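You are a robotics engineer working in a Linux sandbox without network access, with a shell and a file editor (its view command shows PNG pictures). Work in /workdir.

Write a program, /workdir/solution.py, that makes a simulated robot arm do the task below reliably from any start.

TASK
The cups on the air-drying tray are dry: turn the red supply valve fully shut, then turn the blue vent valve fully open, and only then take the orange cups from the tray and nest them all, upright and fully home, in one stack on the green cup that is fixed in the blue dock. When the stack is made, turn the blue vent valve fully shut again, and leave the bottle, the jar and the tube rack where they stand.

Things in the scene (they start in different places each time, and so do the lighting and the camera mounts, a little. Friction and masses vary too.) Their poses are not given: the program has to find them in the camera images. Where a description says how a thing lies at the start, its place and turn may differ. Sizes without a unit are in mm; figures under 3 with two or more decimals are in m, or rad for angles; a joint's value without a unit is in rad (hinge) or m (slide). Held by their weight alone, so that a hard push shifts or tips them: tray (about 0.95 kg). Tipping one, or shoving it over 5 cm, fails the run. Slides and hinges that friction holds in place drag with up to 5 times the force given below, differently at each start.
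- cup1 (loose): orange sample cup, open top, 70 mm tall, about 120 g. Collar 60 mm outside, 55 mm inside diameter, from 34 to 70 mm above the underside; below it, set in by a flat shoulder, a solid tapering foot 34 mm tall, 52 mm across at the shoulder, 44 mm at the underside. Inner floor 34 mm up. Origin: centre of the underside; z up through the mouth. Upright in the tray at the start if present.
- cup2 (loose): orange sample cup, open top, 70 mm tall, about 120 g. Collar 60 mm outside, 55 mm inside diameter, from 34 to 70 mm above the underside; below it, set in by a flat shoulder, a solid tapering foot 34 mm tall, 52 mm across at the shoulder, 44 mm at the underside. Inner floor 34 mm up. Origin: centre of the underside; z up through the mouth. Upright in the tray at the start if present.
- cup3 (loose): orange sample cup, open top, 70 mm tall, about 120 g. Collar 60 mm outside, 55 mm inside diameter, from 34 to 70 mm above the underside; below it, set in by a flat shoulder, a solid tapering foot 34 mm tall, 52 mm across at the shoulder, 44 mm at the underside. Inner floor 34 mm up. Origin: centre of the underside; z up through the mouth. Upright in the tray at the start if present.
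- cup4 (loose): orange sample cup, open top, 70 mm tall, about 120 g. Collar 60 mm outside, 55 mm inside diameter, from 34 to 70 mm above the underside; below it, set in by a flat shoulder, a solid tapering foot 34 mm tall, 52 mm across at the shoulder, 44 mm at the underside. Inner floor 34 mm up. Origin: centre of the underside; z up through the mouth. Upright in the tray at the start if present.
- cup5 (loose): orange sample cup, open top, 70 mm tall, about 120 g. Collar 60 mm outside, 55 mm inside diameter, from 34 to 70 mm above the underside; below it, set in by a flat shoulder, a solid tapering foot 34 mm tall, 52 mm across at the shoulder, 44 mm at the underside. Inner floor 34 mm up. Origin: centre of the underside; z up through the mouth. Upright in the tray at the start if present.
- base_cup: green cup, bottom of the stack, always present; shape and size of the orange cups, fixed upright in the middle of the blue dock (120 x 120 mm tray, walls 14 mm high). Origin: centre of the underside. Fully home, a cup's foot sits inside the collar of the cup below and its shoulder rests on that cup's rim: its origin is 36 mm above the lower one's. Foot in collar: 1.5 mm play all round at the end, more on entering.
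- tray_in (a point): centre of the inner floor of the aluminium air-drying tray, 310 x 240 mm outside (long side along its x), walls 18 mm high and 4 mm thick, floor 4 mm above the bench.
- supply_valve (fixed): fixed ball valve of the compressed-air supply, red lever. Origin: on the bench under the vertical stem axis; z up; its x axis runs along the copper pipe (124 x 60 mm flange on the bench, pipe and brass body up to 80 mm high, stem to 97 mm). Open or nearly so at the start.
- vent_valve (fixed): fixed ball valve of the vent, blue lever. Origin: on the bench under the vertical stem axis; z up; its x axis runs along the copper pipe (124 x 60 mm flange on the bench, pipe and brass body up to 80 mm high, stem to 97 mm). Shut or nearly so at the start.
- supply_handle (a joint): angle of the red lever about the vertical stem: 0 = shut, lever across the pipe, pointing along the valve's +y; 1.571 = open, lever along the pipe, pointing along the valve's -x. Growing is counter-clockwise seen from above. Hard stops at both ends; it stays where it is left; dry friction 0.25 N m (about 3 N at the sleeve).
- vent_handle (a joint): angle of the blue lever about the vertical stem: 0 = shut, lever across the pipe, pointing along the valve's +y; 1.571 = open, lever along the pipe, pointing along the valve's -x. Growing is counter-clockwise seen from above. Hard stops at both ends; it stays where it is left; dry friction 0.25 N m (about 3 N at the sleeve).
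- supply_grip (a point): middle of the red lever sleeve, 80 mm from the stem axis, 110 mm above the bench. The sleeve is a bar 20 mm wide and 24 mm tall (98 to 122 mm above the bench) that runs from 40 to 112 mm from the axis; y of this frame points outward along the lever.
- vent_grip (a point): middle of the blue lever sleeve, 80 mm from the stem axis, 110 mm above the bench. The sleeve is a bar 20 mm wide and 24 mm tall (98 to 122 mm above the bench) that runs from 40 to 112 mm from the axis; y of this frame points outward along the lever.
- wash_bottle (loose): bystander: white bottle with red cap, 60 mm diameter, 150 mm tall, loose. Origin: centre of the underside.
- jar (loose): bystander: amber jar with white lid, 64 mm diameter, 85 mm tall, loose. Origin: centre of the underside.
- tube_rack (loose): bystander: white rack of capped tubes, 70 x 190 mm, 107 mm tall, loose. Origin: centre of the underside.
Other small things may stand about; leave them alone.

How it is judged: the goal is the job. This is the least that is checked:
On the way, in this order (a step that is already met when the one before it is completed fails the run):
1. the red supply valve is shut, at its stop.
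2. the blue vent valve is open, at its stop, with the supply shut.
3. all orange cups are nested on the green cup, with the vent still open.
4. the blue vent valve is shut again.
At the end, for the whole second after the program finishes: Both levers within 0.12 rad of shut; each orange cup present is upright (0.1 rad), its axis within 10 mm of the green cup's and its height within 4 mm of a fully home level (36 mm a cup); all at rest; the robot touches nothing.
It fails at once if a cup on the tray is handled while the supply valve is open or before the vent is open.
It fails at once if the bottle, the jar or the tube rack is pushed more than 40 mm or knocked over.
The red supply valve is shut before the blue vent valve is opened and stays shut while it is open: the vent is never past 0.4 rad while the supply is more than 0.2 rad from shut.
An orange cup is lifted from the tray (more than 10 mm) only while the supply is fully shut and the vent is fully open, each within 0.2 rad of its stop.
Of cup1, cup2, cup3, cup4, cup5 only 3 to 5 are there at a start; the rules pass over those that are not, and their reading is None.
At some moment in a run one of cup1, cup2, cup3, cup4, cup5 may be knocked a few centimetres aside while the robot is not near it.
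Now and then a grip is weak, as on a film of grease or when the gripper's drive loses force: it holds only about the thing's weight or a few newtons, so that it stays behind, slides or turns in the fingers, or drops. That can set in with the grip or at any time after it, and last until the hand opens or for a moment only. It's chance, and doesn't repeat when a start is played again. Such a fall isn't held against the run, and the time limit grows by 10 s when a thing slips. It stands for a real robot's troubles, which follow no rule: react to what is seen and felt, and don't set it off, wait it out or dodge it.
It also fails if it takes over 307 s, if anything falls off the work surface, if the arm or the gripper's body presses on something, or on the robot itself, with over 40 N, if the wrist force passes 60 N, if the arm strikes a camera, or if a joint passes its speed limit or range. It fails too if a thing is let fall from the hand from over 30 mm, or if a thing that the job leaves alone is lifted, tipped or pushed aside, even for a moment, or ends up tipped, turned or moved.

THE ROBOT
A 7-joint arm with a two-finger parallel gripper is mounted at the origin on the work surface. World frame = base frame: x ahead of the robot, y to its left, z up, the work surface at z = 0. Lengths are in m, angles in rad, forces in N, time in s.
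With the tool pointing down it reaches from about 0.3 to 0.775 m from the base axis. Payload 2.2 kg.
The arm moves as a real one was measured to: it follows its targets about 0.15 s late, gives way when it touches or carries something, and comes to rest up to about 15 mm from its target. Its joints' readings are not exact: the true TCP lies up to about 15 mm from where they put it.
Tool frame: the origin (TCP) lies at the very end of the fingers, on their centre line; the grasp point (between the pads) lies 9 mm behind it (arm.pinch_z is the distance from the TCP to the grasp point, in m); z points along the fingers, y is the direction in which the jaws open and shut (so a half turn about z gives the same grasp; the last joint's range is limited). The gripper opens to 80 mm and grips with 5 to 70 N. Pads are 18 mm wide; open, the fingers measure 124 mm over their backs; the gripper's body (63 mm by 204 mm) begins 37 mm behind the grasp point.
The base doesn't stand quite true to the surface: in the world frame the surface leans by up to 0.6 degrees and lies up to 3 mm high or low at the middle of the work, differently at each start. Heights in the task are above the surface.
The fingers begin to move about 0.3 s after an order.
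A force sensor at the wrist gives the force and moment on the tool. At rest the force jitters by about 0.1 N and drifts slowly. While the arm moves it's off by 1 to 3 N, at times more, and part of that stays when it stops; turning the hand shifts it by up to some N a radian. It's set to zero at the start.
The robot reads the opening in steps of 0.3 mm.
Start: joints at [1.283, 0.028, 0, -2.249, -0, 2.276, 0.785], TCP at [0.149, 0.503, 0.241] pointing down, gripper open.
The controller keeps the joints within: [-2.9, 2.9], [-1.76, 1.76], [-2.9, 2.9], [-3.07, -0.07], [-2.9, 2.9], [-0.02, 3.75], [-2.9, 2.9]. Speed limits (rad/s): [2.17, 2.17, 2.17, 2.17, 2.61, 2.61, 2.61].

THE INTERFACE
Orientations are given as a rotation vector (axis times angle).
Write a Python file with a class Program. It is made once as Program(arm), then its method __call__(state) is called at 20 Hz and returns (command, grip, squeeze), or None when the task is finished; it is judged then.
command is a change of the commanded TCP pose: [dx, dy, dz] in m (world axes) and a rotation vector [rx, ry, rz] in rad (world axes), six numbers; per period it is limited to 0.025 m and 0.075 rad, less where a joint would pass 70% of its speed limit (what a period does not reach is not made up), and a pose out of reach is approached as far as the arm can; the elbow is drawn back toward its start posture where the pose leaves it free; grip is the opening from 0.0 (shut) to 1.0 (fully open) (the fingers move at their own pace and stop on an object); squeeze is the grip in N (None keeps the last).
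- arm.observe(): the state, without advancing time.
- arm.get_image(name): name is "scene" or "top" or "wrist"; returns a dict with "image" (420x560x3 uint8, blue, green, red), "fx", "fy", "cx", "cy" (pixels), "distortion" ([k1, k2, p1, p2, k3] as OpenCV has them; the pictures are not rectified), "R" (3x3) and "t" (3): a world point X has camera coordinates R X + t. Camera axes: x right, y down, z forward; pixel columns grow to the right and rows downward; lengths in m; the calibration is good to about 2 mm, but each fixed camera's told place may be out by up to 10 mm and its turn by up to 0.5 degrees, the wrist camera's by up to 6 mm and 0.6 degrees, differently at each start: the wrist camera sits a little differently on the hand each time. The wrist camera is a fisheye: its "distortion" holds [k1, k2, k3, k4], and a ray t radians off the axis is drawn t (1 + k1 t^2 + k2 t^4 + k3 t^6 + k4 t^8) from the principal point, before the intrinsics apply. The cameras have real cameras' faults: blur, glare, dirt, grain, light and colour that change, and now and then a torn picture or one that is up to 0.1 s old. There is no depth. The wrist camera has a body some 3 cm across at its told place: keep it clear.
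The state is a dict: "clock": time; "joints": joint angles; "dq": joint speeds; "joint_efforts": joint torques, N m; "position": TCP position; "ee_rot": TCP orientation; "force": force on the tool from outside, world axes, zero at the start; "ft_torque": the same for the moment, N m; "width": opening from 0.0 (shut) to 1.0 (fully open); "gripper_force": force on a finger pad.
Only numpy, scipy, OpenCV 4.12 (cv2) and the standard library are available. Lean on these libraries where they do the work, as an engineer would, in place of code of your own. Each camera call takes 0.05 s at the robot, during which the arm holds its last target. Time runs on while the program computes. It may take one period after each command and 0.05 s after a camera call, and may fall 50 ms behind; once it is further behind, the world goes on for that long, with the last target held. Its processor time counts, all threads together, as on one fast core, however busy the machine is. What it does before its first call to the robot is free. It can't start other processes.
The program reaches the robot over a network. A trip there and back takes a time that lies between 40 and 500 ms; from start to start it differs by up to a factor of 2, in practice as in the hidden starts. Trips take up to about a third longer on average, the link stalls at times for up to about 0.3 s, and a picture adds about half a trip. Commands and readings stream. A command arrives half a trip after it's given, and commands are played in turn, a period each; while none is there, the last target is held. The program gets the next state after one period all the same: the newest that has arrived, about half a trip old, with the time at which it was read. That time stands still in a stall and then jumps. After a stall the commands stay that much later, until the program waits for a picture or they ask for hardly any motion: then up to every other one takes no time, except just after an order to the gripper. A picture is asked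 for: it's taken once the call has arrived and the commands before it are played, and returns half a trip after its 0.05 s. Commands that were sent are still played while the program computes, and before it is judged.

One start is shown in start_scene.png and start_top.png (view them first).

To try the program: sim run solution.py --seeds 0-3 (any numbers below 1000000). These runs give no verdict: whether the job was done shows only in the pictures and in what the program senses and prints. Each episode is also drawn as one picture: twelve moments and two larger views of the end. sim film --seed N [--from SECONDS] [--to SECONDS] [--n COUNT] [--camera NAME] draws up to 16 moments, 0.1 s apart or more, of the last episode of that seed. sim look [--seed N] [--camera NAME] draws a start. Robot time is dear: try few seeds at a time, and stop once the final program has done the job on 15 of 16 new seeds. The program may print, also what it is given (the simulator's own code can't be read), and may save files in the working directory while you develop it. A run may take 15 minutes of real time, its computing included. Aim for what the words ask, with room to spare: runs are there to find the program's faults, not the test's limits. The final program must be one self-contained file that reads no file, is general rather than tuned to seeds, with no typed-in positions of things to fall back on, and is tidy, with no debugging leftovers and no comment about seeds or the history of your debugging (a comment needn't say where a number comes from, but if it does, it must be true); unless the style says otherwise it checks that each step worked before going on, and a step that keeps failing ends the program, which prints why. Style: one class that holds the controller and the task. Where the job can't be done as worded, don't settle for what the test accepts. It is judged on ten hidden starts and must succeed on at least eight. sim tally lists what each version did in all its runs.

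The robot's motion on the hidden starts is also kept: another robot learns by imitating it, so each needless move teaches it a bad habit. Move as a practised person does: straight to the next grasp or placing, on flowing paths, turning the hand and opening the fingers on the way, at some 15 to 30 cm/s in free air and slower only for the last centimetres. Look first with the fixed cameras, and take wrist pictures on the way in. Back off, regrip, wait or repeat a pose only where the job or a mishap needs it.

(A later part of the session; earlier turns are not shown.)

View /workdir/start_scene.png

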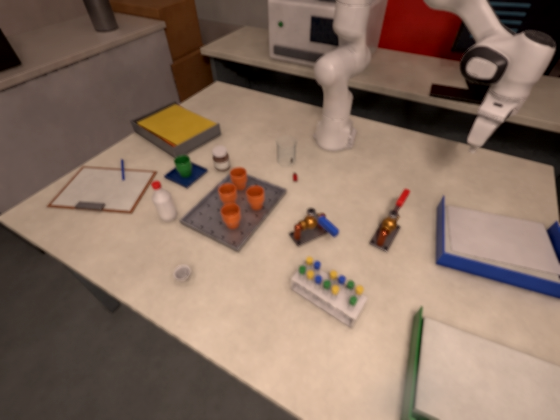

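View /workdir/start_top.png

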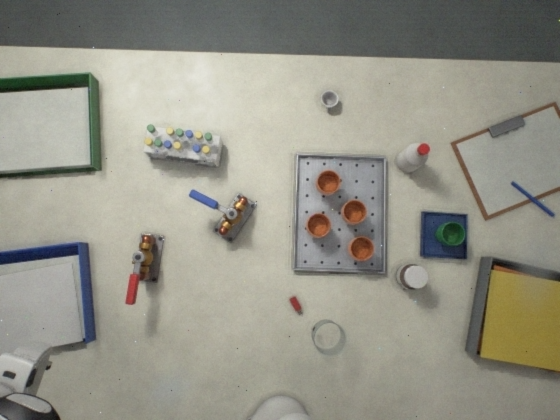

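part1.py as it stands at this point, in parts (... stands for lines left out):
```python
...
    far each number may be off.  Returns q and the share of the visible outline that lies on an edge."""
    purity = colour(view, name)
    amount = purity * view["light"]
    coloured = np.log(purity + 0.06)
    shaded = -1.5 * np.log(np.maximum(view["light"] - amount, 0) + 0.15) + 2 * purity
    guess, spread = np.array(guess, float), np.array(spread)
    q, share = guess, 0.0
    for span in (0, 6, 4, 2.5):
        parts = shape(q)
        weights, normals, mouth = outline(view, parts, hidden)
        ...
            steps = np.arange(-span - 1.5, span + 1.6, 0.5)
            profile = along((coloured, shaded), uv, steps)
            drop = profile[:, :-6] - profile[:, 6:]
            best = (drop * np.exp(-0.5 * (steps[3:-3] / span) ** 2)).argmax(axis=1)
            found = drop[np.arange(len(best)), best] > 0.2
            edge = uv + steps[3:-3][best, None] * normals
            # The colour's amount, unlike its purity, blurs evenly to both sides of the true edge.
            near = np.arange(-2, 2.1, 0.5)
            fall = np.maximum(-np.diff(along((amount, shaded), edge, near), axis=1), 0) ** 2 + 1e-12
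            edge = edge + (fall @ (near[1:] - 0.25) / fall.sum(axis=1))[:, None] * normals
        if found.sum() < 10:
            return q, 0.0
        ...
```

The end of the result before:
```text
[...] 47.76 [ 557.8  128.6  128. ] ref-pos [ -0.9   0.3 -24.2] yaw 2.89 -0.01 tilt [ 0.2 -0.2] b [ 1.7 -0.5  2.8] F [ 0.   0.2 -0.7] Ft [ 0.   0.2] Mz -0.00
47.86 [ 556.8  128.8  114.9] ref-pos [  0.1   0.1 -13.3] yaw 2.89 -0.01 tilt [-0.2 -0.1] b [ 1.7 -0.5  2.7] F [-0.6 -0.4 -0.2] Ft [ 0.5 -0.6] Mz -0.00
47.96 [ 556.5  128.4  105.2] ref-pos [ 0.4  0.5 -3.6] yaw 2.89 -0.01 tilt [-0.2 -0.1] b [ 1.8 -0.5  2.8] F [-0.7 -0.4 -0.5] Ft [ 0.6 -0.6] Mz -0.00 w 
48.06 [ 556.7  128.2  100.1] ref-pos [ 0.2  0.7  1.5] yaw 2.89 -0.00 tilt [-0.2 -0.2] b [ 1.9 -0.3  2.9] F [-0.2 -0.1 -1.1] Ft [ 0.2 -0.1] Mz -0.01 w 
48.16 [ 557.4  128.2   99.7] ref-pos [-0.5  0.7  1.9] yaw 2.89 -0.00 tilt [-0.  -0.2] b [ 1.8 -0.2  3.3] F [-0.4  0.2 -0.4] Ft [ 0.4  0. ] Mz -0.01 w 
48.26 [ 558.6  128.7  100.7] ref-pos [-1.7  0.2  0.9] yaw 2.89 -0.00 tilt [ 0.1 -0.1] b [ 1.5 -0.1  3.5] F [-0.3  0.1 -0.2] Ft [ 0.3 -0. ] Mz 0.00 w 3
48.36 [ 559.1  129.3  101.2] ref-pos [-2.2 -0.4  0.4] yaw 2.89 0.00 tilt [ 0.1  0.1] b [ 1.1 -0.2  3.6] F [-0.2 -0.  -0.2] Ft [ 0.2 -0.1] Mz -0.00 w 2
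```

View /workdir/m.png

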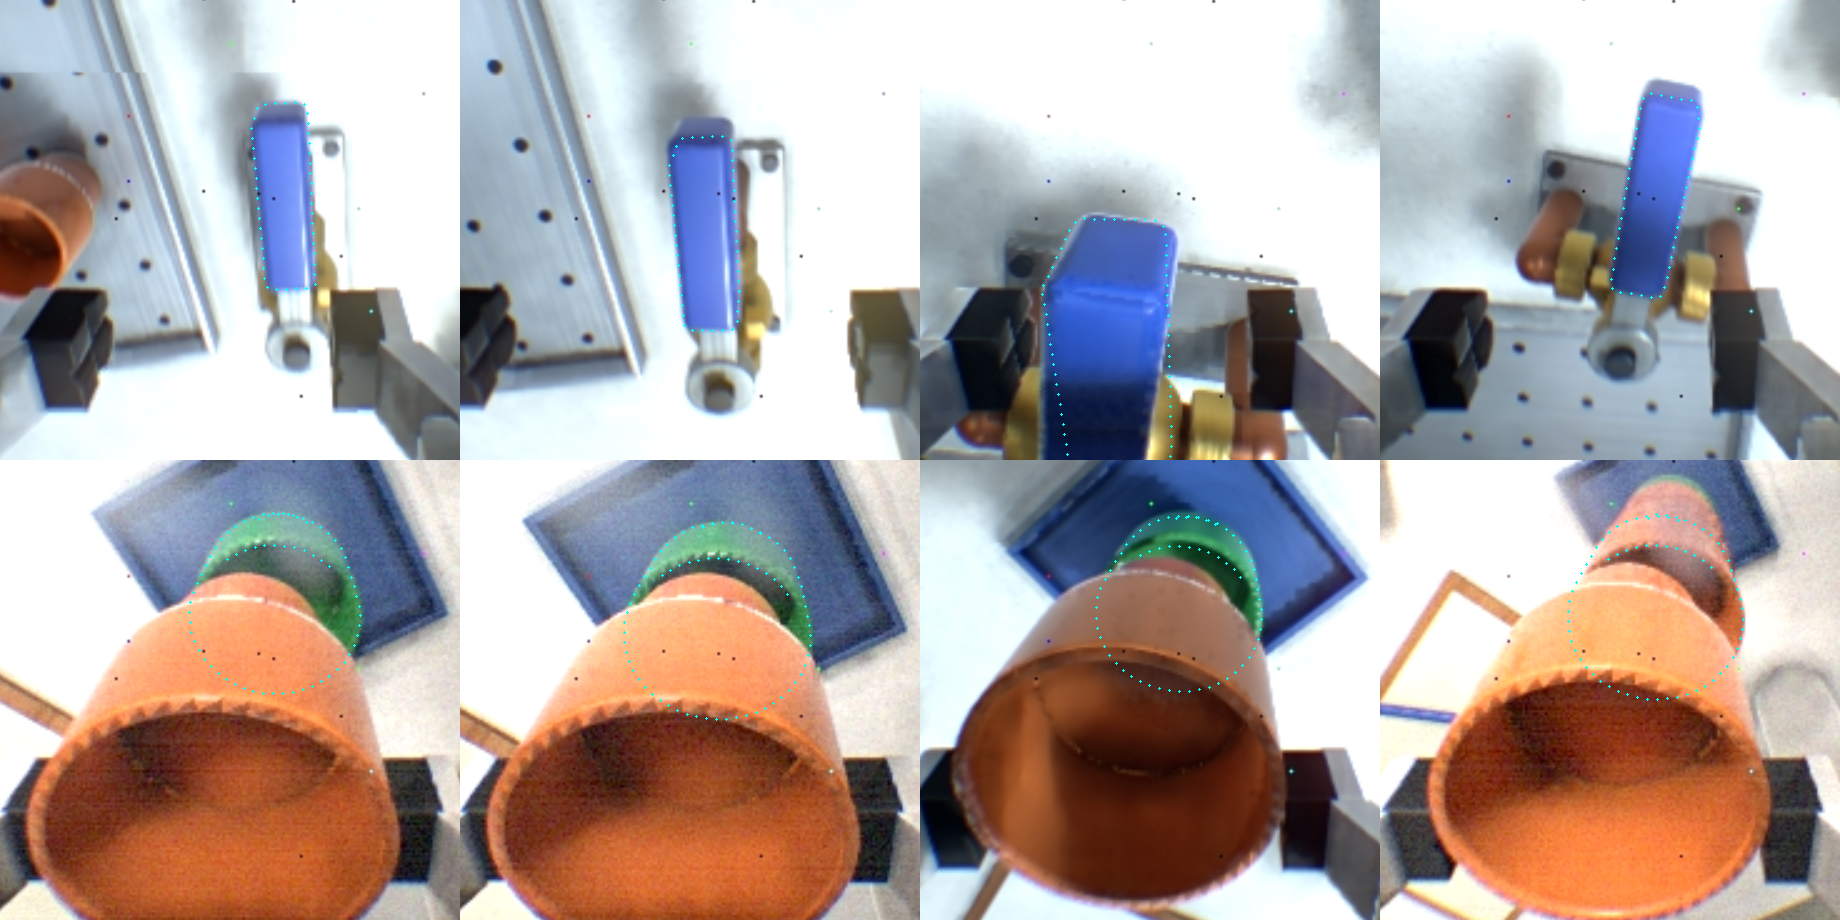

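```bash
cd /workdir; python3 - <<'E'
s=open('part1.py').read()
s=s.replace('''    coloured = np.log(purity + 0.06)
''','''    coloured = np.log(purity + 0.04)
    bright = np.log(view["light"] + 0.2)
''').replace('''            best = (drop * np.exp(''','''            # Where the colour ends, a step in brightness either way adds to the evidence.
            profile = along((bright, bright), uv, steps)
            drop += np.clip(4 * drop, 0, 1.5) * np.abs(profile[:, :-6] - profile[:, 6:]) * ~mouth[:, None]
            best = (drop * np.exp(''').replace('''            fall = np.maximum(-np.diff(along((amount, shaded), edge, near), axis=1), 0) ** 2 + 1e-12
''','''            fall = np.maximum(-np.diff(along((amount, shaded), edge, near), axis=1), 0) ** 2 + 1e-12
''').replace("for span in (0, 6, 4, 2.5):","for span in (0, 8, 5, 2.5):")
open('part1.py','w').write(s)
E
cat > o3.py <<'E'
from ov import *
import re
t=open('all.txt').read(); B={}
for blk in re.split(r'(?m)^(?=seed \d+:)',t):
    m=re.match(r'seed (\d+): ran',blk)
    if m: B[int(m[1])]=blk
out=[]
for s in eval(__import__('sys').argv[1]):
    for k,(tt,q) in enumerate(re.findall(r'([\d.]+) s  lever fit \[(.*?)\]',B[s])):
        q=np.array(q.split(),float); v=getv(s,float(tt)); name='red' if k==0 else 'blue'; R=[]
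        for z in (.103,.117):
            stem=at_height(q,z); g=plan_grid(stem+SLEEVE_R*unit(q[3]),.11,.11); an=q[3]+.04+np.linspace(-.3,.3,7)
            sc=bar_scores(sample(v,name,g),an)[:,15:-15,15:-15]; kk,i,j=np.unravel_index(sc.argmax(),sc.shape)
            r,sh=fit_shape(v,name,lever_shape,[*(g[i+15,j+15]-SLEEVE_R*unit(an[kk])),an[kk]],[.01,.01,.008,.1],v['hidden']); R+=[r*1e3,round(sh,2)]
        print(s,tt,q*1e3,*R); out.append(draw(v,lever_shape(r))[:400,60:400])
grid(out,6)
E
python3 o3.py "(4,5,6,7)"; python3 ov.py 2>&1 | head -4;  python3 o3.py "(4,5,6,7)" >/dev/null
```

View /workdir/m.png

```text
4 3.1 [ 473.2  314.1  112.2 2722.1] [ 474.1  313.9  110.9 2725.1] 1.0 [ 472.9  314.5  113.1 2724.7] 1.0
4 9.8 [ 653.7  168.7  110.8 1619.8] [ 652.9  163.8  105.  1619.8] 0.98 [ 653.1  164.7  107.2 1619. ] 0.96
4 61.4 [ 661.8  172.3  111.5 3137.3] [ 662.7  172.4  109.8 3139.8] 1.0 [ 661.3  172.6  112.6 3138.8] 1.0
5 3.4 [ 595.6  267.3  110.1 3213.1] [ 598.1  266.   102.3 3213.9] 0.88 [ 594.8  267.5  111.8 3211.8] 0.86
5 9.6 [ 376.5  315.9  112.3 1843.1] [ 376.8  315.5  111.4 1845.2] 1.0 [ 376.7  316.4  113.1 1846.2] 1.0
5 44.0 [ 381.1  319.7  109.8 3391.1] [ 382.   319.8  108.  3394.2] 0.96 [ 380.4  319.6  111.3 3389.1] 0.94
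6 3.3 [ 576.7  279.6  111.7 3418.1] [ 578.2  279.9  112.3 3416.9] 0.81 [ 579.   280.1  114.7 3420. ] 0.88
6 10.9 [ 371.9  234.6  115.6 1484.4] [ 371.8  234.1  114.6 1484.2] 1.0 [ 372.   234.7  116.1 1485.8] 1.0
6 62.5 [ 377.1  234.1  113.8 2959.6] [ 383.1  233.   107.9 2967.6] 0.91 [ 377.1  234.4  113.9 2962.6] 1.0
7 3.3 [ 399.   312.3  113.4 2912.7] [ 399.3  312.2  112.9 2912.8] 0.98 [ 398.5  312.4  114.2 2912.4] 0.98
7 9.7 [ 623.7  107.5  109.5 1391.3] [ 623.2  106.3  106.2 1394.9] 0.9 [ 623.9  107.9  110.8 1390.7] 0.9
7 16.2 [ 627.7  110.8  104.5 2885.1] [ 628.5  110.8  103.1 2889.9] 1.0 [ 627.2  111.2  105.8 2886.8] 1.0
7 47.0 [ 642.2  107.3  104.6 2893.1] [ 641.9  107.3  104.8 2891.6] 0.94 [ 632.7  110.7  113.9 2885.1] 1.0
7 52.5 [ 626.3  102.2  108.8 1327.1] [ 627.5  107.9  113.  1327.4] 0.94 [ 627.9  109.1  115.6 1328.8] 1.0
[ 520.  -195.4   81.6] 0.9078947368421053 0.022544384002685547
[ 520.1 -195.    81.7] 0.8705882352941177 0.022406816482543945
[ 649.9 -194.7   82.4] 0.96 0.019423484802246094
[ 589.6 -110.9   80.2] 0.8783783783783784 0.030588626861572266
```

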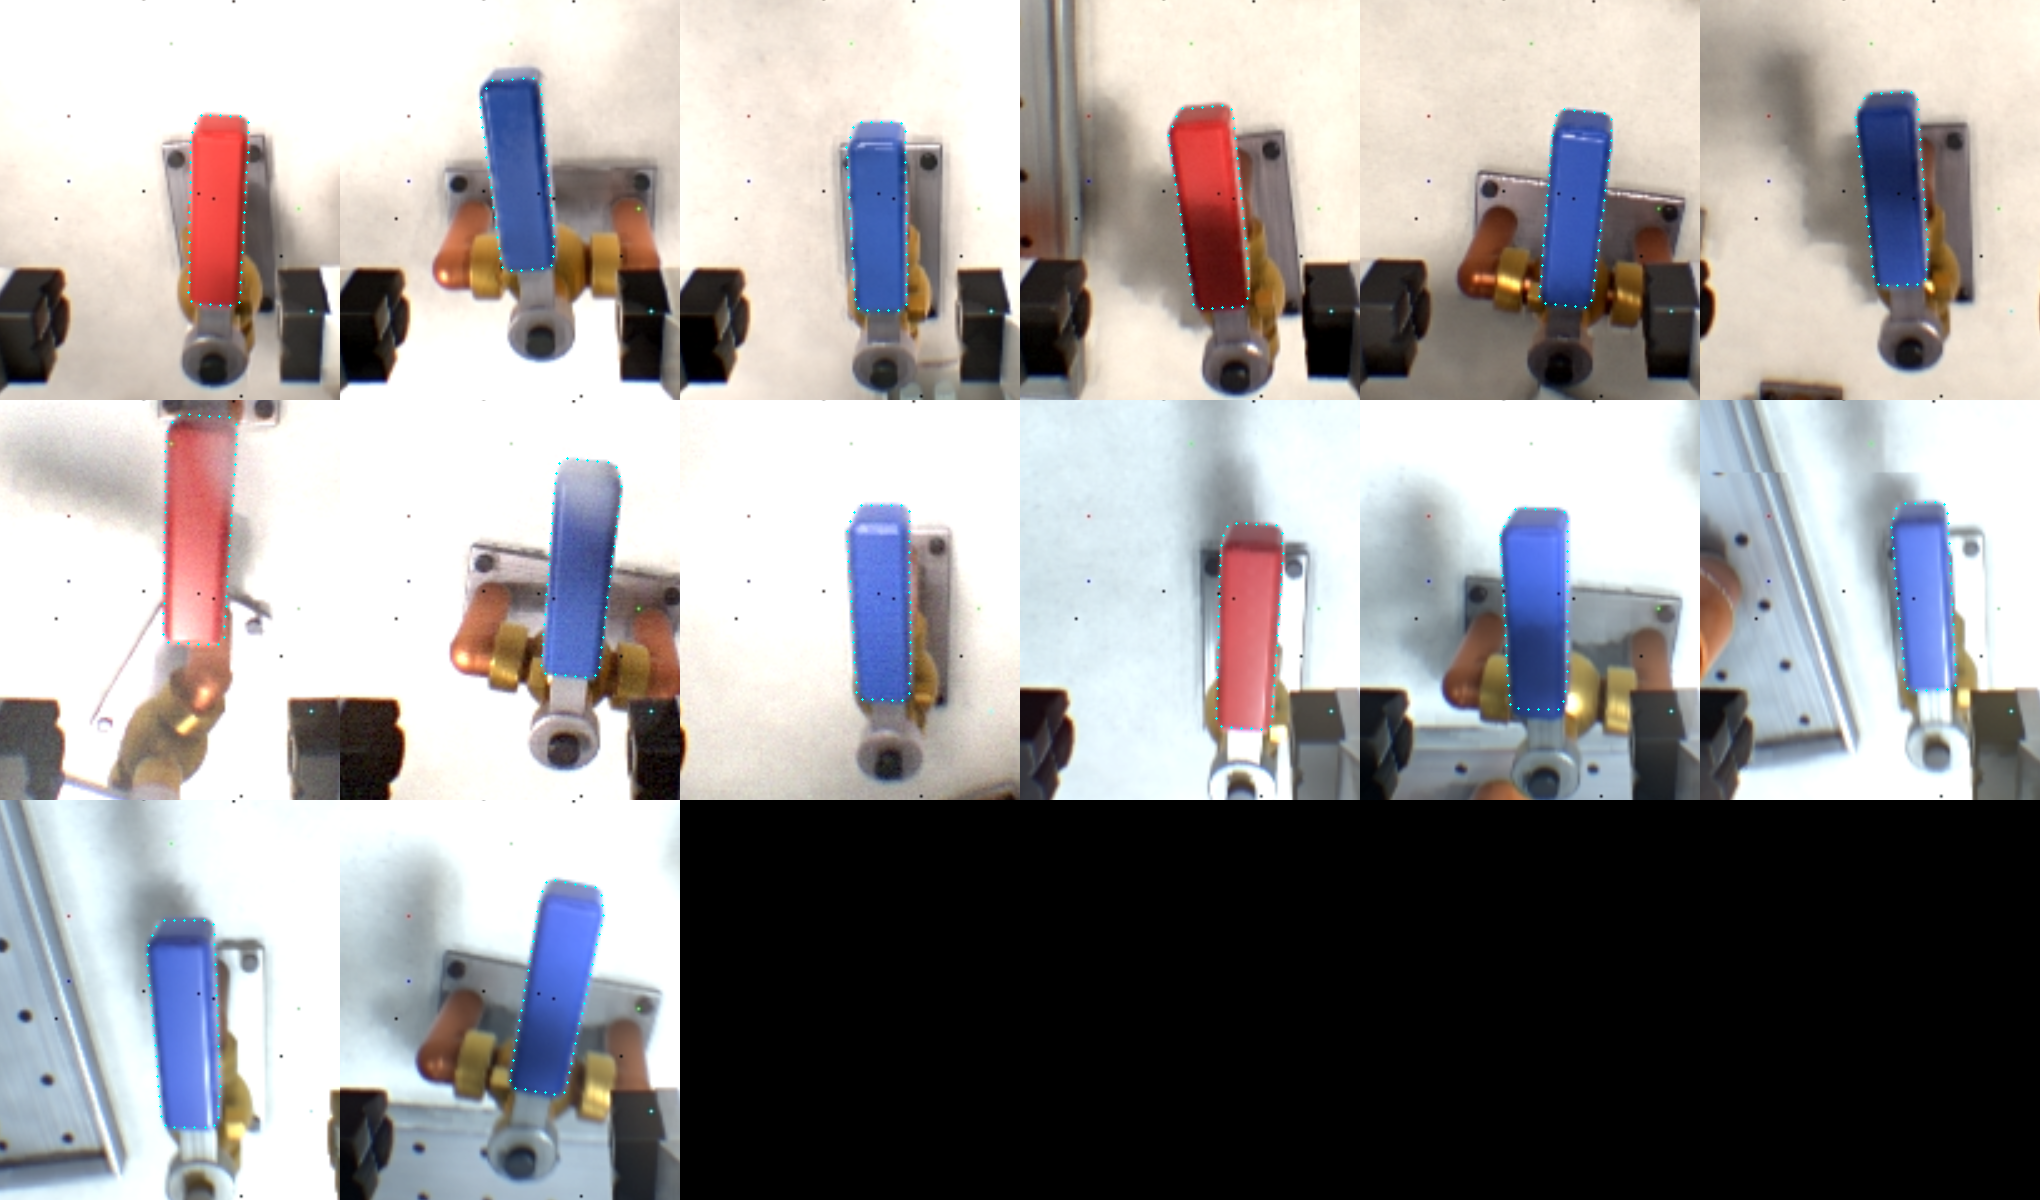

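```bash
cd /workdir; python3 - <<'E'
s=open('part1.py').read()
s=s.replace('''    coloured = np.log(purity + 0.04)
''','''    coloured = np.log(np.minimum(purity, 0.3 if name == "cup" else 0.09) + 0.04)
''')
s=s.replace('''    for part in parts:
        hull = first + cv2.convexHull(corners[first:first + len(part)].astype(np.float32), returnPoints=False).ravel()
''','''    for part in parts:
        own = corners[first:first + len(part)].astype(np.float32)
        hull = first + cv2.convexHull(own, returnPoints=False).ravel()
        first += len(part)
        if len(part) == RING and cv2.contourArea(own, oriented=True) > -200:
            continue             # a mouth that is turned away
''').replace('''        mouth += [len(part) == RING] * len(s)
        first += len(part)
''','''        mouth += [len(part) == RING] * len(s)
''')
s=s.replace('''def column(''','''def tilted_cup(q):
    """Rim centre and axis of a cup with its middle at q[:3], its mouth toward q[3] and raised by q[4]."""
    axis = np.cos(q[4]) * unit(q[3]) + np.sin(q[4]) * UP
    return q[:3] + CUP_H / 2 * axis, axis


def column(''').replace("QUARTER = np.pi / 2","LYING = np.arctan2(0.008, SHOULDER_H)   # slope of a cup that rests on its foot and shoulder\nQUARTER = np.pi / 2")
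s=s.replace('''def mount_error(''','''def cup_blobs(view, centre, reach):
    """Places at the height of `centre`, within `reach` of it, that may show a cup; nearest first."""
    grid = plan_grid(centre, reach + 0.055, reach + 0.055)
    score = disc_score(np.log(sample(view, "cup", grid) + 0.06), 0.029)
    score[np.linalg.norm(grid - centre, axis=2) > reach] = 0
    blobs = [grid[ij] for ij in peaks(score, 3, 0.05) if score[ij] > 0.5 * score.max()]
    return sorted(blobs, key=lambda p: flat(p - centre))


def fit_tilted_cup(view, middle, slope, hidden):
    """The best fit of a cup near a slope, whichever way it points: rim, axis and share."""
    fits = [fit_shape(view, "cup", lambda q: cup_shape(*tilted_cup(q)), [*middle, heading, slope],
                      [0.01, 0.01, 0.006, 0.5, 0.12], hidden, 16) for heading in np.arange(8) * np.pi / 4]
    q, share = max(fits, key=lambda fit: fit[1])
    return *tilted_cup(q), share


def mount_error(''')
open('part1.py','w').write(s)

s=open('part2.py').read()
s=s.replace('''    centres = hand_rotation(*pose[3:]).apply(discs[:, :3]) + pose[:3]
''','''    centres = hand_rotation(*pose[3:]).apply(discs[:, :3]) + pose[:3]
    centres[:, 2] -= 0.6 * discs[:, 3] * abs(np.sin(pose[4]))
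''')
s=s.replace('''def gaps(''','''def rehearse(joints, start, end):
    """Follow a straight move in the model: the joints at its end, and the least room left in any joint."""
    room = np.inf
    for pose in [*np.linspace(start, end, 16), end, end]:
        change = joint_step(joints, pose)[0]
        joints = joints + np.clip(change, -0.4, 0.4)
        room = min(room, (joints - JOINT_LOW).min(), (JOINT_HIGH - joints).min(), -0.65 - joints[3])
    return joints, room - np.abs(change).max()


def gaps(''')
# lever yaw choice with look-ahead
a=s.index("    def grasp_lever("); b=s.index("        over = stem + radius")
s=s[:a]+'''    def choose_side(self, valve, remaining, yaw):
        """Which way round to hold a lever, for the least turning of the hand from `yaw` (and on to
        the vent, after the supply) within the wrist's range: the cost, and hand's yaw less lever's."""
        ends = valve["angle"] + np.array([0, remaining])

        def cost(offset):
            room = min(wrist_room(valve["place"] + SLEEVE_R * unit(a), a + offset) for a in ends)
            onward = self.choose_side(self.vent, QUARTER, ends[1] + offset)[0] if valve is self.supply else 0
            return abs(ends[0] + offset - yaw) + onward + 40 * max(0, 0.22 - room)

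        return min((cost(offset), offset) for offset in np.pi * np.arange(-3, 3))

    def grasp_lever(self, valve, remaining):
        """Take hold of a lever's sleeve, with room in the wrist to turn it by `remaining`."""
        stem = valve["place"] + self.shift + LEVER_Z * UP if valve["stem"] is None else valve["stem"]
        radius, rise = self.choose_hold(valve, stem, remaining)
        _, offset = self.choose_side(valve, remaining, self.goal[3])
'''+s[b:]
s=s.replace('''        self.gap = LEVER_GAP if flat(self.goal[:3] - self.stack_rim()) > 0.05 else JAW
        yield from self.travel(self.pose_at(over + 0.095 * UP, valve["angle"] + offset, 0.0))
        self.gap = LEVER_GAP
''','''        yield from self.travel(self.pose_at(over + 0.095 * UP, valve["angle"] + offset, 0.0), gap=LEVER_GAP)
''').replace('''    def travel(self, pose, discs=HAND, floor=0.0, abort=None):
        """Go straight to above a pose, on the lowest arch that clears everything on the way."""''','''    def travel(self, pose, discs=HAND, floor=0.0, abort=None, gap=None):
        """Go straight to above a pose, on the lowest arch that clears everything on the way.
        The fingers go to `gap` once they are out of whatever they stood round."""''').replace('''                yield from self.move(line[i], self.CRUISE if i else 0.2, abort)
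''','''                yield from self.move(line[i], self.CRUISE if i else 0.2, abort)
            self.gap = gap or self.gap
''')
s=s.replace("[0.003, 0.003, 0.003, 0.1], view","[0.008, 0.008, 0.004, 0.15], view")
s=s.replace("angles[k])), angles[k]]","angles[k])), angles[k]]")
a=s.index("    def choose_dock_yaw("); b=s.index("    def choose_yaw(")
s=s[:a]+'''    def choose_dock_yaw(self):
        """The yaw for nesting upright-held cups: near the present one, and clear of the bottle."""
        position, obstacles = self.stack_rim() + (NEST - CUP_GRIP) * UP, self.obstacles()[:-1]

        def cost(yaw):
            room = clearance(self.pose_at(position, yaw, 0.0), HAND, obstacles)
            return abs(yaw - self.goal[3]) + 40 * max(0, 0.45 - wrist_room(position, yaw)) + 100 * max(0, 0.03 - room)

        return min(np.arange(-2.8, 3.8, 0.1), key=cost)

'''+s[b:]
a=s.index("    def locate_cup("); b=s.index("    def fit_stack(")
s=s[:a]+'''    def locate_cup(self, rim):
        """Rim centre and axis of the cup nearest to an expected rim, from a wrist picture, or None."""
        for _ in range(3):
            view = self.wrist_picture()
            hidden = view["hidden"] | silhouette(view, [column(self.stack_rim(), self.stacked)], 3)
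            lying = cup_blobs(view, rim - 0.044 * UP, 0.08)
            for k, blob in enumerate(cup_blobs(view, rim - 0.008 * UP, 0.08)):
                seen, share = fit_shape(view, "cup", cup_shape, at_height(blob, rim[2]), [0.01, 0.01, 0.008], hidden)
                self.say(f"cup fit {np.round(seen, 4)} {np.round(seen - rim, 4)} {share:.2f}")  # DBG
                axis, share = UP, share * (abs(seen[2] - rim[2]) < 0.018)
                if share < 0.7 and k < len(lying):
                    other = fit_tilted_cup(view, lying[k], LYING, hidden)
                    self.say(f"lying fit {np.round(other[0], 4)} {np.round(other[1], 2)} {other[2]:.2f}")  # DBG
                    if other[2] > share + 0.1 and other[1][2] < 0.6:
                        seen, axis, share = other
                if share > 0.55:
                    return seen, axis
            yield from self.wait(0.1)
        return None

'''+s[b:]
s=s.replace('''        """Update how the cup sits in the fingers; returns its outline's parts."""''','''        """Update how the cup sits in the fingers; returns its shape, or None if it is not there."""''').replace('''        hidden = view["hidden"]
        if self.stacked:
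            behind''','''        hidden = view["hidden"]
        collar = silhouette(view, shape(self.held)[:1]) & (1 - hidden)
        if np.mean(colour(view, "cup")[collar > 0] > 0.05) < 0.3:
            return None
        if self.stacked:
            behind''').replace("(1 - silhouette(view, shape(self.held)[2:], 8))","(1 - silhouette(view, shape(self.held)[2:], 8))")
a=s.index("    def pick(self)"); b=s.index("    def depth(")
s=s[:a]+'''    def grip_cup(self, pose, rim, axis):
        """Come down on a cup and close on its collar; True if it is held."""
        if not (yield from self.reach_down(pose, max(rim[2], pose[2] + CUP_GRIP) + 0.010)):
            return False
        yield from self.close_fingers()
        self.say(f"grip {self.width:.4f} force {self.state['gripper_force']:.1f}")  # DBG
        if abs(self.width - 2 * CUP_R) > 0.006 or self.state["gripper_force"] < 0.3 * self.squeeze:
            self.say("the grip on the cup is not sound")
            yield from self.open_fingers(JAW)
            return False
        (x, _, z), (ahead, _, down) = self.rotation.inv().apply([rim - self.position, axis])
        self.held = np.array([x, 0.0, z, np.arctan2(ahead, -down)])
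        return True

    def plan_righting(self, rim, axis, cup):
        """A slanting grasp of a lying cup, and a yaw at the dock, such that swinging the hand
        over stands the cup upright above the stack."""
        obstacles, slope, grasps = self.obstacles(cup), np.arcsin(axis[2]), []
        for side in (1, -1):
            for slant in (0.7, 0.5, 0.9, 0.3):
                for yaw in bearing(-side * axis) + 2 * np.pi * np.arange(-1, 2):
                    fingers = hand_rotation(yaw, side * slant).apply(UP)
                    pose = self.pose_at(rim - 0.015 * axis + 0.007 * fingers, yaw, side * slant)
                    if wrist_room(pose, yaw) > -0.3:
                        joints, room = rehearse(self.joints, self.goal, pose)
                        free = min(clearance(pose, HAND, obstacles), gaps(pose, HAND[4:], np.zeros((1, 4)))[1].min() - 0.018)
                        cost = (abs(slant - 0.7) + 0.1 * abs(yaw - self.goal[3])
                                + 30 * max(0, 0.12 - room) + 100 * max(0, 0.008 - free))
                        grasps.append((cost, pose, joints, side * (slant + slope - QUARTER)))
        plans = []
        for cost, pose, joints, pitch in sorted(grasps, key=lambda g: g[0])[:2]:
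            for yaw in np.arange(-2.4, 3.3, 0.4):
                end = self.pose_at(self.stack_rim() + 0.016 * UP, yaw, pitch)
                room = rehearse(joints, pose, end)[1]
                free = clearance(end, HAND, obstacles[:-1])
                plans.append((cost + 0.2 * abs(yaw - pose[3]) + 30 * max(0, 0.12 - room) + 100 * max(0, 0.02 - free), pose, yaw))
        cost, pose, yaw = min(plans, key=lambda plan: plan[0], default=(np.inf, None, None))
        self.say(f"righting cost {cost:.2f} {pose} {yaw}")  # DBG
        if cost > 4:
            raise RuntimeError("a cup lies where the hand cannot take it and stand it up")
        return pose, yaw

    def pick(self):
        """Grasp the handiest cup by its collar; returns where it stood, or None."""
        plans = [(*self.choose_yaw(c), i) for i, c in enumerate(self.cups)]
        _, yaw, index = min(plans, key=lambda p: p[0] + 8 * flat(self.cups[p[2]] - self.dock))
        cup = self.cups[index]
        expected = cup + self.shift + (FLOOR + CUP_H) * UP
        lift = 0.085 if flat(expected - self.goal[:3]) > 0.03 else 0.040
        yield from self.travel(self.pose_at(expected + lift * UP, yaw, 0.0), gap=JAW)
        yield from self.move(self.pose_at(expected + 0.040 * UP), 0.11)
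        seen = yield from self.locate_cup(expected)
        if seen is None:
            self.say("no cup where one was expected")
            del self.cups[index]
            self.update_cups(self.picture("top"), self.picture("scene"), avoid=cup)
            return None
        rim, axis = seen
        self.place_yaw = self.dock_yaw
        if axis is UP:
            if flat(rim - expected) < 0.02:
                self.shift += rim - expected
            else:
                cup[:2] = (rim - self.shift)[:2]
                yaw = self.choose_yaw(cup)[1]
            pose = self.pose_at(rim - CUP_GRIP * UP, yaw)
        else:
            self.say("the cup lies on its side")
            cup[:2] = (rim - CUP_H / 2 * axis - self.shift)[:2]
            pose, self.place_yaw = self.plan_righting(rim, axis, cup)
        if flat(pose[:3] - self.goal[:3]) > 0.03 or np.abs(pose - self.goal)[3:].max() > 0.2:
            yield from self.travel(np.append(pose[:3] + 0.06 * UP, pose[3:]))
        if not (yield from self.grip_cup(pose, rim, axis)):
            return None
        return self.cups.pop(index)

    def over_stack(self, height):
        """The pose that holds the cup upright on the stack's axis, its foot `height` above the top rim."""
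        pitch = self.held[3] if abs(self.held[3]) > 0.04 else 0.0
        foot = hand_rotation(self.place_yaw, pitch).apply(held_foot(self.held))
        return self.pose_at(self.stack_rim() + height * UP - foot, self.place_yaw, pitch)

'''+s[b:]
s=s.replace('''    def update_cups(self, top, scene):
        """Follow the cups that are left; one that is out of sight keeps its last place."""
        seen = [c for c in self.cups_in(top, scene) if flat(c - self.tray) < 0.27]
        if len(seen) < len(self.cups):
            seen += [c for c in self.cups if all(flat(c - s) > 0.06 for s in seen)]
        self.cups = seen
''','''    def update_cups(self, top, scene, avoid=None):
        """Follow the cups that are left; one that is out of sight keeps its last place."""
        stack = column(self.dock + (FLOOR + CUP_H + self.stacked * NEST) * UP, self.stacked)
        if avoid is not None:
            self.empty_places.append(avoid)
        seen = [c for c in find_cups(top, scene, [stack] + self.valve_parts())
                if any(flat(c - place) < reach for place, reach in self.regions)
                and all(flat(c - place) > 0.02 for place in self.empty_places)]
        if len(seen) < max(len(self.cups), self.total - self.stacked):
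            seen += [c for c in self.cups if all(flat(c - s) > 0.06 for s in seen)]
        self.cups = seen
''')
a=s.index("    def cups_in("); b=s.index("    def update_cups(")
s=s[:a]+s[b:]
s=s.replace('''        self.tray = np.median(cups, axis=0)
        self.cups = [c for c in cups if flat(c - self.tray) < 0.27]
''','''        tray = np.median(cups, axis=0)
        self.regions = [(tray, 0.27)]
        self.cups = [c for c in cups if flat(c - tray) < 0.27]
        self.total = max(len(self.cups), 3)
''').replace('''        self.held = None

    def __call__''','''        self.held = None
        self.empty_places = []       # where the wrist camera found no cup after all

    def __call__''')
a=s.index("    def carry("); b=s.index("    # ------------------------------------------------------------ the job")
s=s[:a]+'''    def carry(self):
        """Take the held cup to just above the stack, high enough for any low thing on the bench."""
        above = self.over_stack(0.045)
        floor = above[2] - self.stack_rim()[2] - 0.045 + self.shift[2] + 0.105
        discs = np.vstack([HAND, np.append(held_foot(self.held), CUP_R)])
        yield from self.travel(above, discs, floor, self.lost)
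        yield from self.move(self.over_stack(0.020), 0.07, self.lost)

    def insert(self):
        """Lower the held cup into the stack until it is felt to be home; False if it was lost."""
        known = self.rim is not None and self.rim_yaw == self.place_yaw
        for attempt in range(6):
            view = None if self.lost() else self.wrist_picture()
            cup = view and self.fit_held(view, trust_lean=attempt == 0 and abs(self.held[3]) < 0.2)
            if not cup:
                return False
            spread, search = ([0.003, 0.003, 0.001], 8) if known and not attempt else ([0.01, 0.01, 0.003], 22)
            rim, share = self.fit_stack(view, self.stacked, view["hidden"] | silhouette(view, cup, 3), spread, search)
            self.say(f"stack fit {np.round(rim, 4)} {np.round(rim - self.stack_rim(), 4)} {share:.2f}")  # DBG
            if share > (0.55 if known else 0.45 - 0.05 * attempt):
                self.note_rim(rim)
                known = True
            elif not known:
                yield from self.move(self.over_stack(0.030 + 0.005 * attempt), 0.1)
                continue
            yield from self.line_up(self.over_stack(0.0), self.over_stack(0.005)[2], 0.003, 0.06)
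            rest = self.state["force"][2]

            def stopped():
                return self.state["force"][2] - rest > (3 if self.depth() > 0.027 else 5) or self.lost()

            self.say(f"enter off {self.off_path:.4f}")  # DBG
            yield from self.move(self.over_stack(-0.016), 0.07, stopped)
            self.free = False
            yield from self.move(self.over_stack(-SHOULDER_H - 0.012), 0.045, stopped)
            yield from self.wait(0.6, stopped)
            self.halt(self.pose_at(at_height(self.goal, self.position[2] - 0.001)))
            self.say(f"seat depth {self.depth():.4f} off {np.round(self.position - self.goal[:3], 4)} force {np.round(self.state['force'], 1)}")  # DBG
            if self.depth() > 0.027 and not self.lost():
                return True
            self.free = True
            if self.depth() > 0.010 and not self.lost():
                # The cup may have slid down in the fingers and be home all the same.
                if self.fit_held(self.wrist_picture(), trust_lean=False) and self.depth() > 0.029:
                    return True
            if not self.lost():
                self.say("the cup is not home; looking again")
                yield from self.move(self.over_stack(0.018), 0.1, self.lost)
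                yield from self.wait(0.2)
        raise RuntimeError("the cup does not go into the stack")

    def note_rim(self, rim):
        self.rim, self.rim_yaw = rim - self.stacked * NEST * UP, self.goal[3]

    def count_cup(self, view, spread):
        """Count one more cup if the picture shows it home on the stack."""
        rim, share = self.fit_stack(view, self.stacked + 1, view["hidden"], spread, 14)
        error = rim - self.stack_rim() - NEST * UP
        self.say(f"placed fit {np.round(error, 4)} {share:.2f}")  # DBG
        if share < 0.55 or abs(error[2]) > 0.007:
            return False
        self.stacked += 1
        self.note_rim(rim)
        self.say(f"cup {self.stacked} is nested")
        return True

    def release(self):
        """Let go and check that the cup is home; the fixed cameras look while the fingers open."""
        self.gap, self.held = JAW, None
        yield
        top, scene = self.picture("top"), self.picture("scene")
        yield from self.open_fingers(JAW)
        self.free = True
        home = self.count_cup(self.wrist_picture(), [0.004, 0.004, 0.003])
        yield from self.rise(0.02)
        if home:
            self.update_cups(top, scene)
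            yield from self.rise(0.008)
        return home

    def inspect_stack(self):
        """See whether a cup has come down on the stack: count it if it is home, take it if it is askew."""
        self.place_yaw = self.dock_yaw
        yield from self.travel(self.pose_at(self.stack_rim() + 0.105 * UP, self.dock_yaw, 0.0), gap=JAW)
        yield from self.wait(0.3)
        for _ in range(2):
            view = self.wrist_picture()
            if self.count_cup(view, [0.006, 0.006, 0.003]):
                return True
            if self.fit_stack(view, self.stacked, view["hidden"], [0.006, 0.006, 0.003], 14)[1] > 0.65:
                return False
        below = silhouette(view, [column(self.stack_rim() - 0.01 * UP, self.stacked)]) if self.stacked else 0
        middle = self.stack_rim() + 0.022 * UP
        hidden = view["hidden"] | (below & (1 - silhouette(view, [ring(CUP_R, 0.035) + middle], 8)))
        rim, axis, share = fit_tilted_cup(view, middle, 1.3, hidden)
        self.say(f"askew fit {np.round(rim - self.stack_rim(), 4)} {np.round(axis, 2)} {share:.2f}")  # DBG
        if share > 0.5 and (yield from self.grip_cup(self.pose_at(rim - CUP_GRIP * axis), rim, axis)):
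            self.say("the cup sits askew on the stack; setting it in again")
            yield from self.rise(max(self.depth(), 0) + 0.02, 0.1)
            yield from self.move(self.over_stack(0.020), 0.07)
            yield from self.wait(0.2)
        return False

    def find_fallen(self, stood):
        """Account for the cup that has left the fingers."""
        self.say("the cup is out of the fingers")
        where, lifted = at_height(self.position, 0.0), self.position[2] - self.shift[2] - FLOOR - CUP_H
        self.halt(self.pose_at(self.position + 0.01 * UP))
        self.gap, self.held, self.free = JAW, None, True
        self.total = max(self.total, self.stacked + len(self.cups) + 1)
        if lifted < 0.06 and flat(where - self.shift - stood) < 0.03:
            self.cups.append(stood)
            return
        self.regions.append((where, 0.4))
        self.empty_places.clear()
        yield from self.wait(0.7)
        if flat(where - self.stack_rim()) < 0.05:
            yield from self.inspect_stack()
        if self.held is None:
            self.update_cups(self.picture("top"), self.picture("scene"))

    def search(self):
        """Clear the fixed cameras' view and look for the cups that are not accounted for."""
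        self.say("looking for a missing cup")
        aside = at_height(self.vent["place"], 0.28)
        yield from self.travel(self.pose_at(aside, self.dock_yaw, 0.0), gap=JAW)
        yield from self.wait(0.3)
        for _ in range(2):
            self.update_cups(self.picture("top"), self.picture("scene"))
            if self.cups:
                return
        if len(self.regions) == 1 and self.stacked >= 3:
            self.total = self.stacked    # nothing fell, so the first count was too high
        elif not (yield from self.inspect_stack()) and self.held is None:
            raise RuntimeError("a cup cannot be found")

    def stack_cups(self):
        self.dock_yaw = self.choose_dock_yaw()
        stood, tries = self.dock, 0
        while self.held is not None or self.cups or self.stacked < self.total:
            stacked, tries = self.stacked, tries + 1
            if tries > 6:
                raise RuntimeError("six tries in a row have not added a cup to the stack")
            if self.held is None and not self.cups:
                yield from self.search()
            elif self.held is None:
                stood = yield from self.pick()
                if stood is not None:
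                    yield from self.carry()
            if self.held is not None and not ((yield from self.insert()) and (yield from self.release())):
                yield from self.find_fallen(self.dock if stood is None else stood)
            if self.stacked > stacked:
                tries = 0

'''+s[b:]
s=s.replace("known = self.rim is not None and self.rim_yaw == self.place_yaw","known = self.rim is not None and abs(self.rim_yaw - self.place_yaw) < 0.1")
open('part2.py','w').write(s)
E
cat part1.py part2.py > solution.py; python3 o3.py "(4,7)"; bash go.sh 8-10
```

```text
4 3.1 [ 473.2  314.1  112.2 2722.1] [ 473.7  314.2  111.8 2725.8] 1.0 [ 472.6  314.8  114.  2724.5] 1.0
4 9.8 [ 653.7  168.7  110.8 1619.8] [ 653.3  168.6  109.  1618.4] 0.9 [ 653.7  170.1  113.8 1613.3] 0.96
4 61.4 [ 661.8  172.3  111.5 3137.3] [ 662.4  172.4  110.7 3138.9] 1.0 [ 661.1  172.5  112.8 3137.4] 0.98
7 3.3 [ 399.   312.3  113.4 2912.7] [ 399.2  312.2  113.2 2912.6] 0.98 [ 398.4  312.4  114.4 2912. ] 0.98
7 9.7 [ 623.7  107.5  109.5 1391.3] [ 623.9  107.1  108.4 1396.5] 0.9 [ 625.6  108.9  114.7 1397.9] 0.84
7 16.2 [ 627.7  110.8  104.5 2885.1] [ 628.1  111.   104.  2890.6] 1.0 [ 627.1  111.3  106.2 2889.7] 1.0
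7 47.0 [ 642.2  107.3  104.6 2893.1] [ 633.8  110.3  112.  2887.5] 0.92 [ 632.4  110.7  114.4 2884.1] 1.0
7 52.5 [ 626.3  102.2  108.8 1327.1] [ 627.7  108.3  114.2 1329.2] 0.96 [ 627.9  109.3  116.  1329.6] 1.0
seed 8: ran (57.65 s, 0.5 s of it while the program computed)
  peaks (forces smoothed over 0.04 s; joint_speed as a share of its limit): {'wrist_N': 25.49, 'joint_speed': 0.59}
  printed:
       0.6 s  4 cups on the tray
       3.7 s  lever fit [0.5532 0.2152 0.1083 3.2738] [ 0.0032  0.0112 -0.0017] 0.77
       7.1 s  turned 1.41 drag 8.0 29.6 felt True r 0.103
       8.0 s  after: [-0.0069 -0.005   0.0013] 1.805 hand 1.859 share 0.71
       8.0 s  supply valve shut: at its stop after 1.47 rad
       9.4 s  lever fit [0.3664 0.2092 0.1092 1.3387] [-0.0056 -0.0152  0.0009] 1.00
      12.9 s  turned 1.42 drag 10.8 28.6 felt True r 0.085
      13.8 s  after: [ 0.0079 -0.0042 -0.006 ] 2.799 hand 2.759 share 0.88
      13.8 s  vent valve open: at its stop after 1.46 rad
      16.4 s  cup fit [0.5767 0.0296 0.0793] [0.0131 0.0776 0.0061] 0.90
      18.0 s  grip 0.0607 force 30.3
      20.4 s  held [ 0.0005  0.     -0.0237  0.0019] -> [ 0.0008 -0.0005 -0.0225  0.0059] 1.00
      20.4 s  stack fit [ 0.5963 -0.3126  0.0752] [0.0048 0.0034 0.002 ] 0.94
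      20.7 s  enter off 0.0005
      21.8 s  seat depth 0.0293 off [-0.0001  0.001   0.001 ] force [-0.2  0.5  2. ]
      22.5 s  placed fit [-0.0001  0.0013  0.0051] 0.98
      22.5 s  cup 1 is nested
      24.6 s  cup fit [ 0.6816 -0.0442  0.0806] [ 0.002  -0.0003  0.0074] 0.91
      25.9 s  grip 0.0595 force 29.9
      28.1 s  held [ 0.0011  0.     -0.0233 -0.0048] -> [ 0.001  -0.0005 -0.0219  0.0068] 0.92
      28.1 s  stack fit [ 0.5942 -0.3126  0.1162] [-0.002  -0.0012 -0.    ] 1.00
      28.2 s  enter off 0.0021
      29.4 s  seat depth 0.0350 off [-0.0006 -0.0004  0.001 ] force [-5.2  1.1 19.9]
      30.2 s  placed fit [-0.0006 -0.0002 -0.0005] 0.98
      30.2 s  cup 2 is nested
      32.6 s  cup fit [0.4983 0.0357 0.077 ] [ 0.0047  0.0039 -0.0036] 0.93
      34.0 s  grip 0.0598 force 29.8
      36.6 s  held [ 0.0017  0.     -0.0235  0.0007] -> [ 0.0019 -0.0005 -0.0231  0.007 ] 0.97
      36.6 s  stack fit [ 0.592  -0.3135  0.1516] [-0.0017 -0.0007 -0.0001] 1.00
      36.8 s  enter off 0.0010
      38.0 s  seat depth 0.0344 off [-0.      0.0006  0.001 ] force [0.8 0.4 4.9]
      38.8 s  placed fit [-0.0006  0.0012  0.0005] 1.00
      38.8 s  cup 3 is nested
      41.4 s  cup fit [0.6841 0.049  0.08  ] [-0.0022 -0.0027  0.003 ] 0.93
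      42.7 s  grip 0.0604 force 30.0
      45.4 s  held [ 0.001   0.     -0.0237 -0.0014] -> [ 0.0005 -0.0005 -0.0226  0.0081] 0.89
      45.4 s  stack fit [ 0.5897 -0.3133  0.1878] [-0.0017 -0.001  -0.0002] 1.00
      45.5 s  enter off 0.0015
      46.7 s  seat depth 0.0345 off [-0.0001  0.001   0.001 ] force [-0.8  0.8  9.3]
      47.5 s  placed fit [-0.0002  0.0008  0.0002] 1.00
      47.5 s  cup 4 is nested
      51.0 s  lever fit [0.3733 0.2087 0.1081 2.813 ] [ 0.007  -0.0004 -0.0011] 1.00
      54.5 s  turned 1.49 drag 9.5 27.3 felt True r 0.089
      55.4 s  after: [-0.0112 -0.0005 -0.0034] 1.251 hand 1.327 share 0.95
      55.4 s  vent valve shut: at its stop after 1.56 rad
      56.2 s  done: 4 cups nested, both valves shut
    DUMP 92179890
seed 9: ran (54.24 s, 0.78 s of it while the program computed)
  peaks (forces smoothed over 0.04 s; joint_speed as a share of its limit): {'wrist_N': 21.48, 'joint_speed': 0.56}
  printed:
       0.5 s  4 cups on the tray
       3.7 s  lever fit [0.6418 0.327  0.1083 3.4246] [-0.0036 -0.015  -0.0017] 1.00
       7.2 s  turned 1.48 drag 12.4 28.9 felt True r 0.091
       8.0 s  after: [-0.0053 -0.0037  0.0023] 1.898 hand 1.944 share 0.83
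       8.0 s  supply valve shut: at its stop after 1.53 rad
       9.5 s  lever fit [0.4494 0.3494 0.11   1.4189] [0.0002 0.0033 0.0017] 1.00
      13.0 s  turned 1.53 drag 16.4 25.8 felt True r 0.079
      13.8 s  after: [0.0039 0.0016 0.0024] 2.978 hand 2.953 share 0.97
      13.8 s  vent valve open: at its stop after 1.56 rad
      16.3 s  cup fit [ 0.4662 -0.0377  0.0796] [-0.0043  0.002   0.0057] 0.99
      17.6 s  grip 0.0601 force 30.0
      19.4 s  held [ 0.0012  0.     -0.0233  0.0034] -> [-0.0012 -0.0002 -0.0214 -0.0021] 0.98
      19.4 s  stack fit [ 0.5276 -0.2102  0.0782] [ 0.0014 -0.0005 -0.0014] 0.94
      19.6 s  enter off 0.0018
      20.7 s  seat depth 0.0326 off [-0.0008  0.0016  0.001 ] force [0.6 0.7 2.1]
      21.4 s  placed fit [0.0005 0.0016 0.0015] 0.96
      21.4 s  cup 1 is nested
      23.4 s  cup fit [0.5381 0.0437 0.0804] [-0.0001  0.0014  0.0008] 0.97
      24.7 s  grip 0.0598 force 30.0
      26.8 s  held [ 0.0015  0.     -0.0235  0.0005] -> [-0.0005 -0.0002 -0.0207  0.0011] 0.92
      26.8 s  stack fit [ 0.5258 -0.2097  0.1157] [-0.0023 -0.0011 -0.    ] 1.00
      27.0 s  enter off 0.0024
      28.1 s  seat depth 0.0349 off [-0.0003  0.0006  0.001 ] force [-1.4  0.1  8.3]
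      28.8 s  placed fit [-0.0001  0.0009 -0.0001] 0.88
      28.8 s  cup 2 is nested
      30.9 s  cup fit [0.6641 0.004  0.0818] [-0.002  -0.0037  0.0013] 0.99
      32.2 s  grip 0.0604 force 30.0
      34.4 s  held [ 0.0012  0.     -0.0233 -0.0017] -> [-0.0009 -0.0003 -0.0203 -0.0007] 0.86
      34.4 s  stack fit [ 0.5233 -0.2099  0.1515] [-0.0024 -0.0012 -0.0001] 1.00
      34.5 s  enter off 0.0024
      35.7 s  seat depth 0.0346 off [0.0003 0.     0.001 ] force [-2.4  1.5 11.1]
      36.3 s  placed fit [0.0007 0.0003 0.0004] 0.87
      36.3 s  cup 3 is nested
      38.8 s  cup fit [0.6332 0.0905 0.0807] [ 0.0011  0.0025 -0.0011] 0.97
      40.1 s  grip 0.0595 force 29.9
      42.5 s  held [ 0.0016  0.     -0.0235 -0.0001] -> [ 0.     -0.0003 -0.0209  0.0011] 0.87
      42.5 s  stack fit [ 0.521  -0.2077  0.1878] [-0.003   0.0019 -0.0002] 1.00
      42.7 s  enter off 0.0017
      43.8 s  seat depth 0.0350 off [-0.0001  0.0002  0.001 ] force [-1.9  1.8 16.5]
      44.5 s  placed fit [ 0.0006  0.0004 -0.0001] 0.85
      44.5 s  cup 4 is nested
      47.8 s  lever fit [0.4552 0.3495 0.1092 2.9863] [ 0.0059  0.     -0.0008] 1.00
      51.2 s  turned 1.51 drag 13.1 23.4 felt True r 0.080
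      52.0 s  after: [-0.0093 -0.0021 -0.003 ] 1.415 hand 1.477 share 0.92
      52.0 s  vent valve shut: at its stop after 1.57 rad
      52.9 s  done: 4 cups nested, both valves shut
    DUMP 93708671
seed 10: ran (53.41 s, 0.62 s of it while the program computed)
  peaks (forces smoothed over 0.04 s; joint_speed as a share of its limit): {'wrist_N': 19.96, 'joint_speed': 0.57}
  printed:
       0.5 s  4 cups on the tray
       2.9 s  lever fit [0.464  0.2717 0.1112 2.6486] [ 0.0081 -0.0063  0.0012] 0.98
       6.2 s  turned 1.35 drag 4.4 22.7 felt True r 0.085
       7.0 s  after: [-0.0093  0.0001 -0.0002] 1.237 hand 1.303 share 0.86
       7.0 s  supply valve shut: at its stop after 1.41 rad
       8.5 s  lever fit [0.6239 0.2325 0.1087 2.128 ] [-0.0003 -0.0073 -0.0025] 0.91
      12.0 s  turned 1.43 drag 12.3 24.2 felt True r 0.076
      12.8 s  after: [0.007  0.0075 0.0036] 3.620 hand 3.562 share 1.00
      12.8 s  vent valve open: at its stop after 1.49 rad
      14.6 s  cup fit [0.5528 0.0054 0.0806] [-0.0051  0.0071  0.0079] 0.87
      15.8 s  grip 0.0604 force 30.0
      18.0 s  held [ 0.0013  0.     -0.0227 -0.0009] -> [ 0.     -0.0006 -0.0209 -0.0022] 0.99
      18.0 s  stack fit [ 0.5008 -0.2527  0.0774] [-0.     -0.0021 -0.0031] 0.96
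      18.1 s  enter off 0.0016
      19.3 s  seat depth 0.0333 off [-0.0001  0.0009  0.001 ] force [ 0.  -0.2  1.6]
      20.1 s  placed fit [0.0006 0.001  0.0016] 0.98
      20.1 s  cup 1 is nested
      22.1 s  cup fit [ 0.6508 -0.04    0.0768] [ 0.002  -0.0054 -0.0038] 0.97
      23.4 s  grip 0.0598 force 29.8
      25.6 s  held [ 0.0016  0.     -0.0233 -0.0016] -> [ 0.0015 -0.0003 -0.026   0.0003] 0.97
      25.6 s  stack fit [ 0.4991 -0.2536  0.1149] [-0.0023 -0.0019 -0.0002] 1.00
      25.7 s  enter off 0.0028
      26.9 s  seat depth 0.0345 off [0.0001 0.0009 0.001 ] force [-0.4 -0.3  5.5]
      27.7 s  placed fit [0.0005 0.0008 0.0001] 0.98
      27.7 s  cup 2 is nested
      30.1 s  cup fit [0.6455 0.0769 0.0808] [-0.0012  0.0009  0.004 ] 0.95
      31.3 s  grip 0.0604 force 30.0
      34.0 s  held [ 0.0013  0.     -0.0236  0.0001] -> [ 0.0015 -0.0005 -0.0223  0.0033] 0.92
      34.0 s  stack fit [ 0.4961 -0.2539  0.1505] [-0.0035 -0.0011 -0.0004] 1.00
      34.1 s  enter off 0.0027
      35.2 s  seat depth 0.0345 off [0.0001 0.0006 0.001 ] force [-1.4  1.6 16.3]
      35.9 s  placed fit [0.0006 0.0008 0.0005] 0.97
      35.9 s  cup 3 is nested
      38.3 s  cup fit [0.5185 0.0698 0.0791] [ 0.001   0.0009 -0.0017] 0.97
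      39.6 s  grip 0.0601 force 30.0
      42.0 s  held [ 0.0011  0.     -0.0233  0.0004] -> [ 0.0019 -0.0006 -0.0229  0.0048] 0.98
      42.0 s  stack fit [ 0.4945 -0.2551  0.1867] [-0.0022 -0.0019 -0.0002] 0.97
      42.2 s  enter off 0.0024
      43.4 s  seat depth 0.0347 off [-0.0002  0.0003  0.001 ] force [-0.3  1.3 11.6]
      44.1 s  placed fit [0.0004 0.001  0.0003] 0.98
      44.1 s  cup 4 is nested
      46.9 s  lever fit [0.6306 0.2399 0.1105 3.6445] [0.0067 0.0074 0.0018] 1.00
      50.4 s  turned 1.50 drag 11.4 22.1 felt True r 0.084
      51.2 s  after: [-0.0095 -0.012  -0.0067] 2.051 hand 2.141 share 0.84
      51.2 s  vent valve shut: at its stop after 1.59 rad
      52.0 s  done: 4 cups nested, both valves shut
    DUMP 93811629
seed 8 drawn, picture: /workdir/pics/film_35_8.png
seed 9 drawn, picture: /workdir/pics/film_35_9.png
seed 10 drawn, picture: /workdir/pics/film_35_10.png
3 run
```

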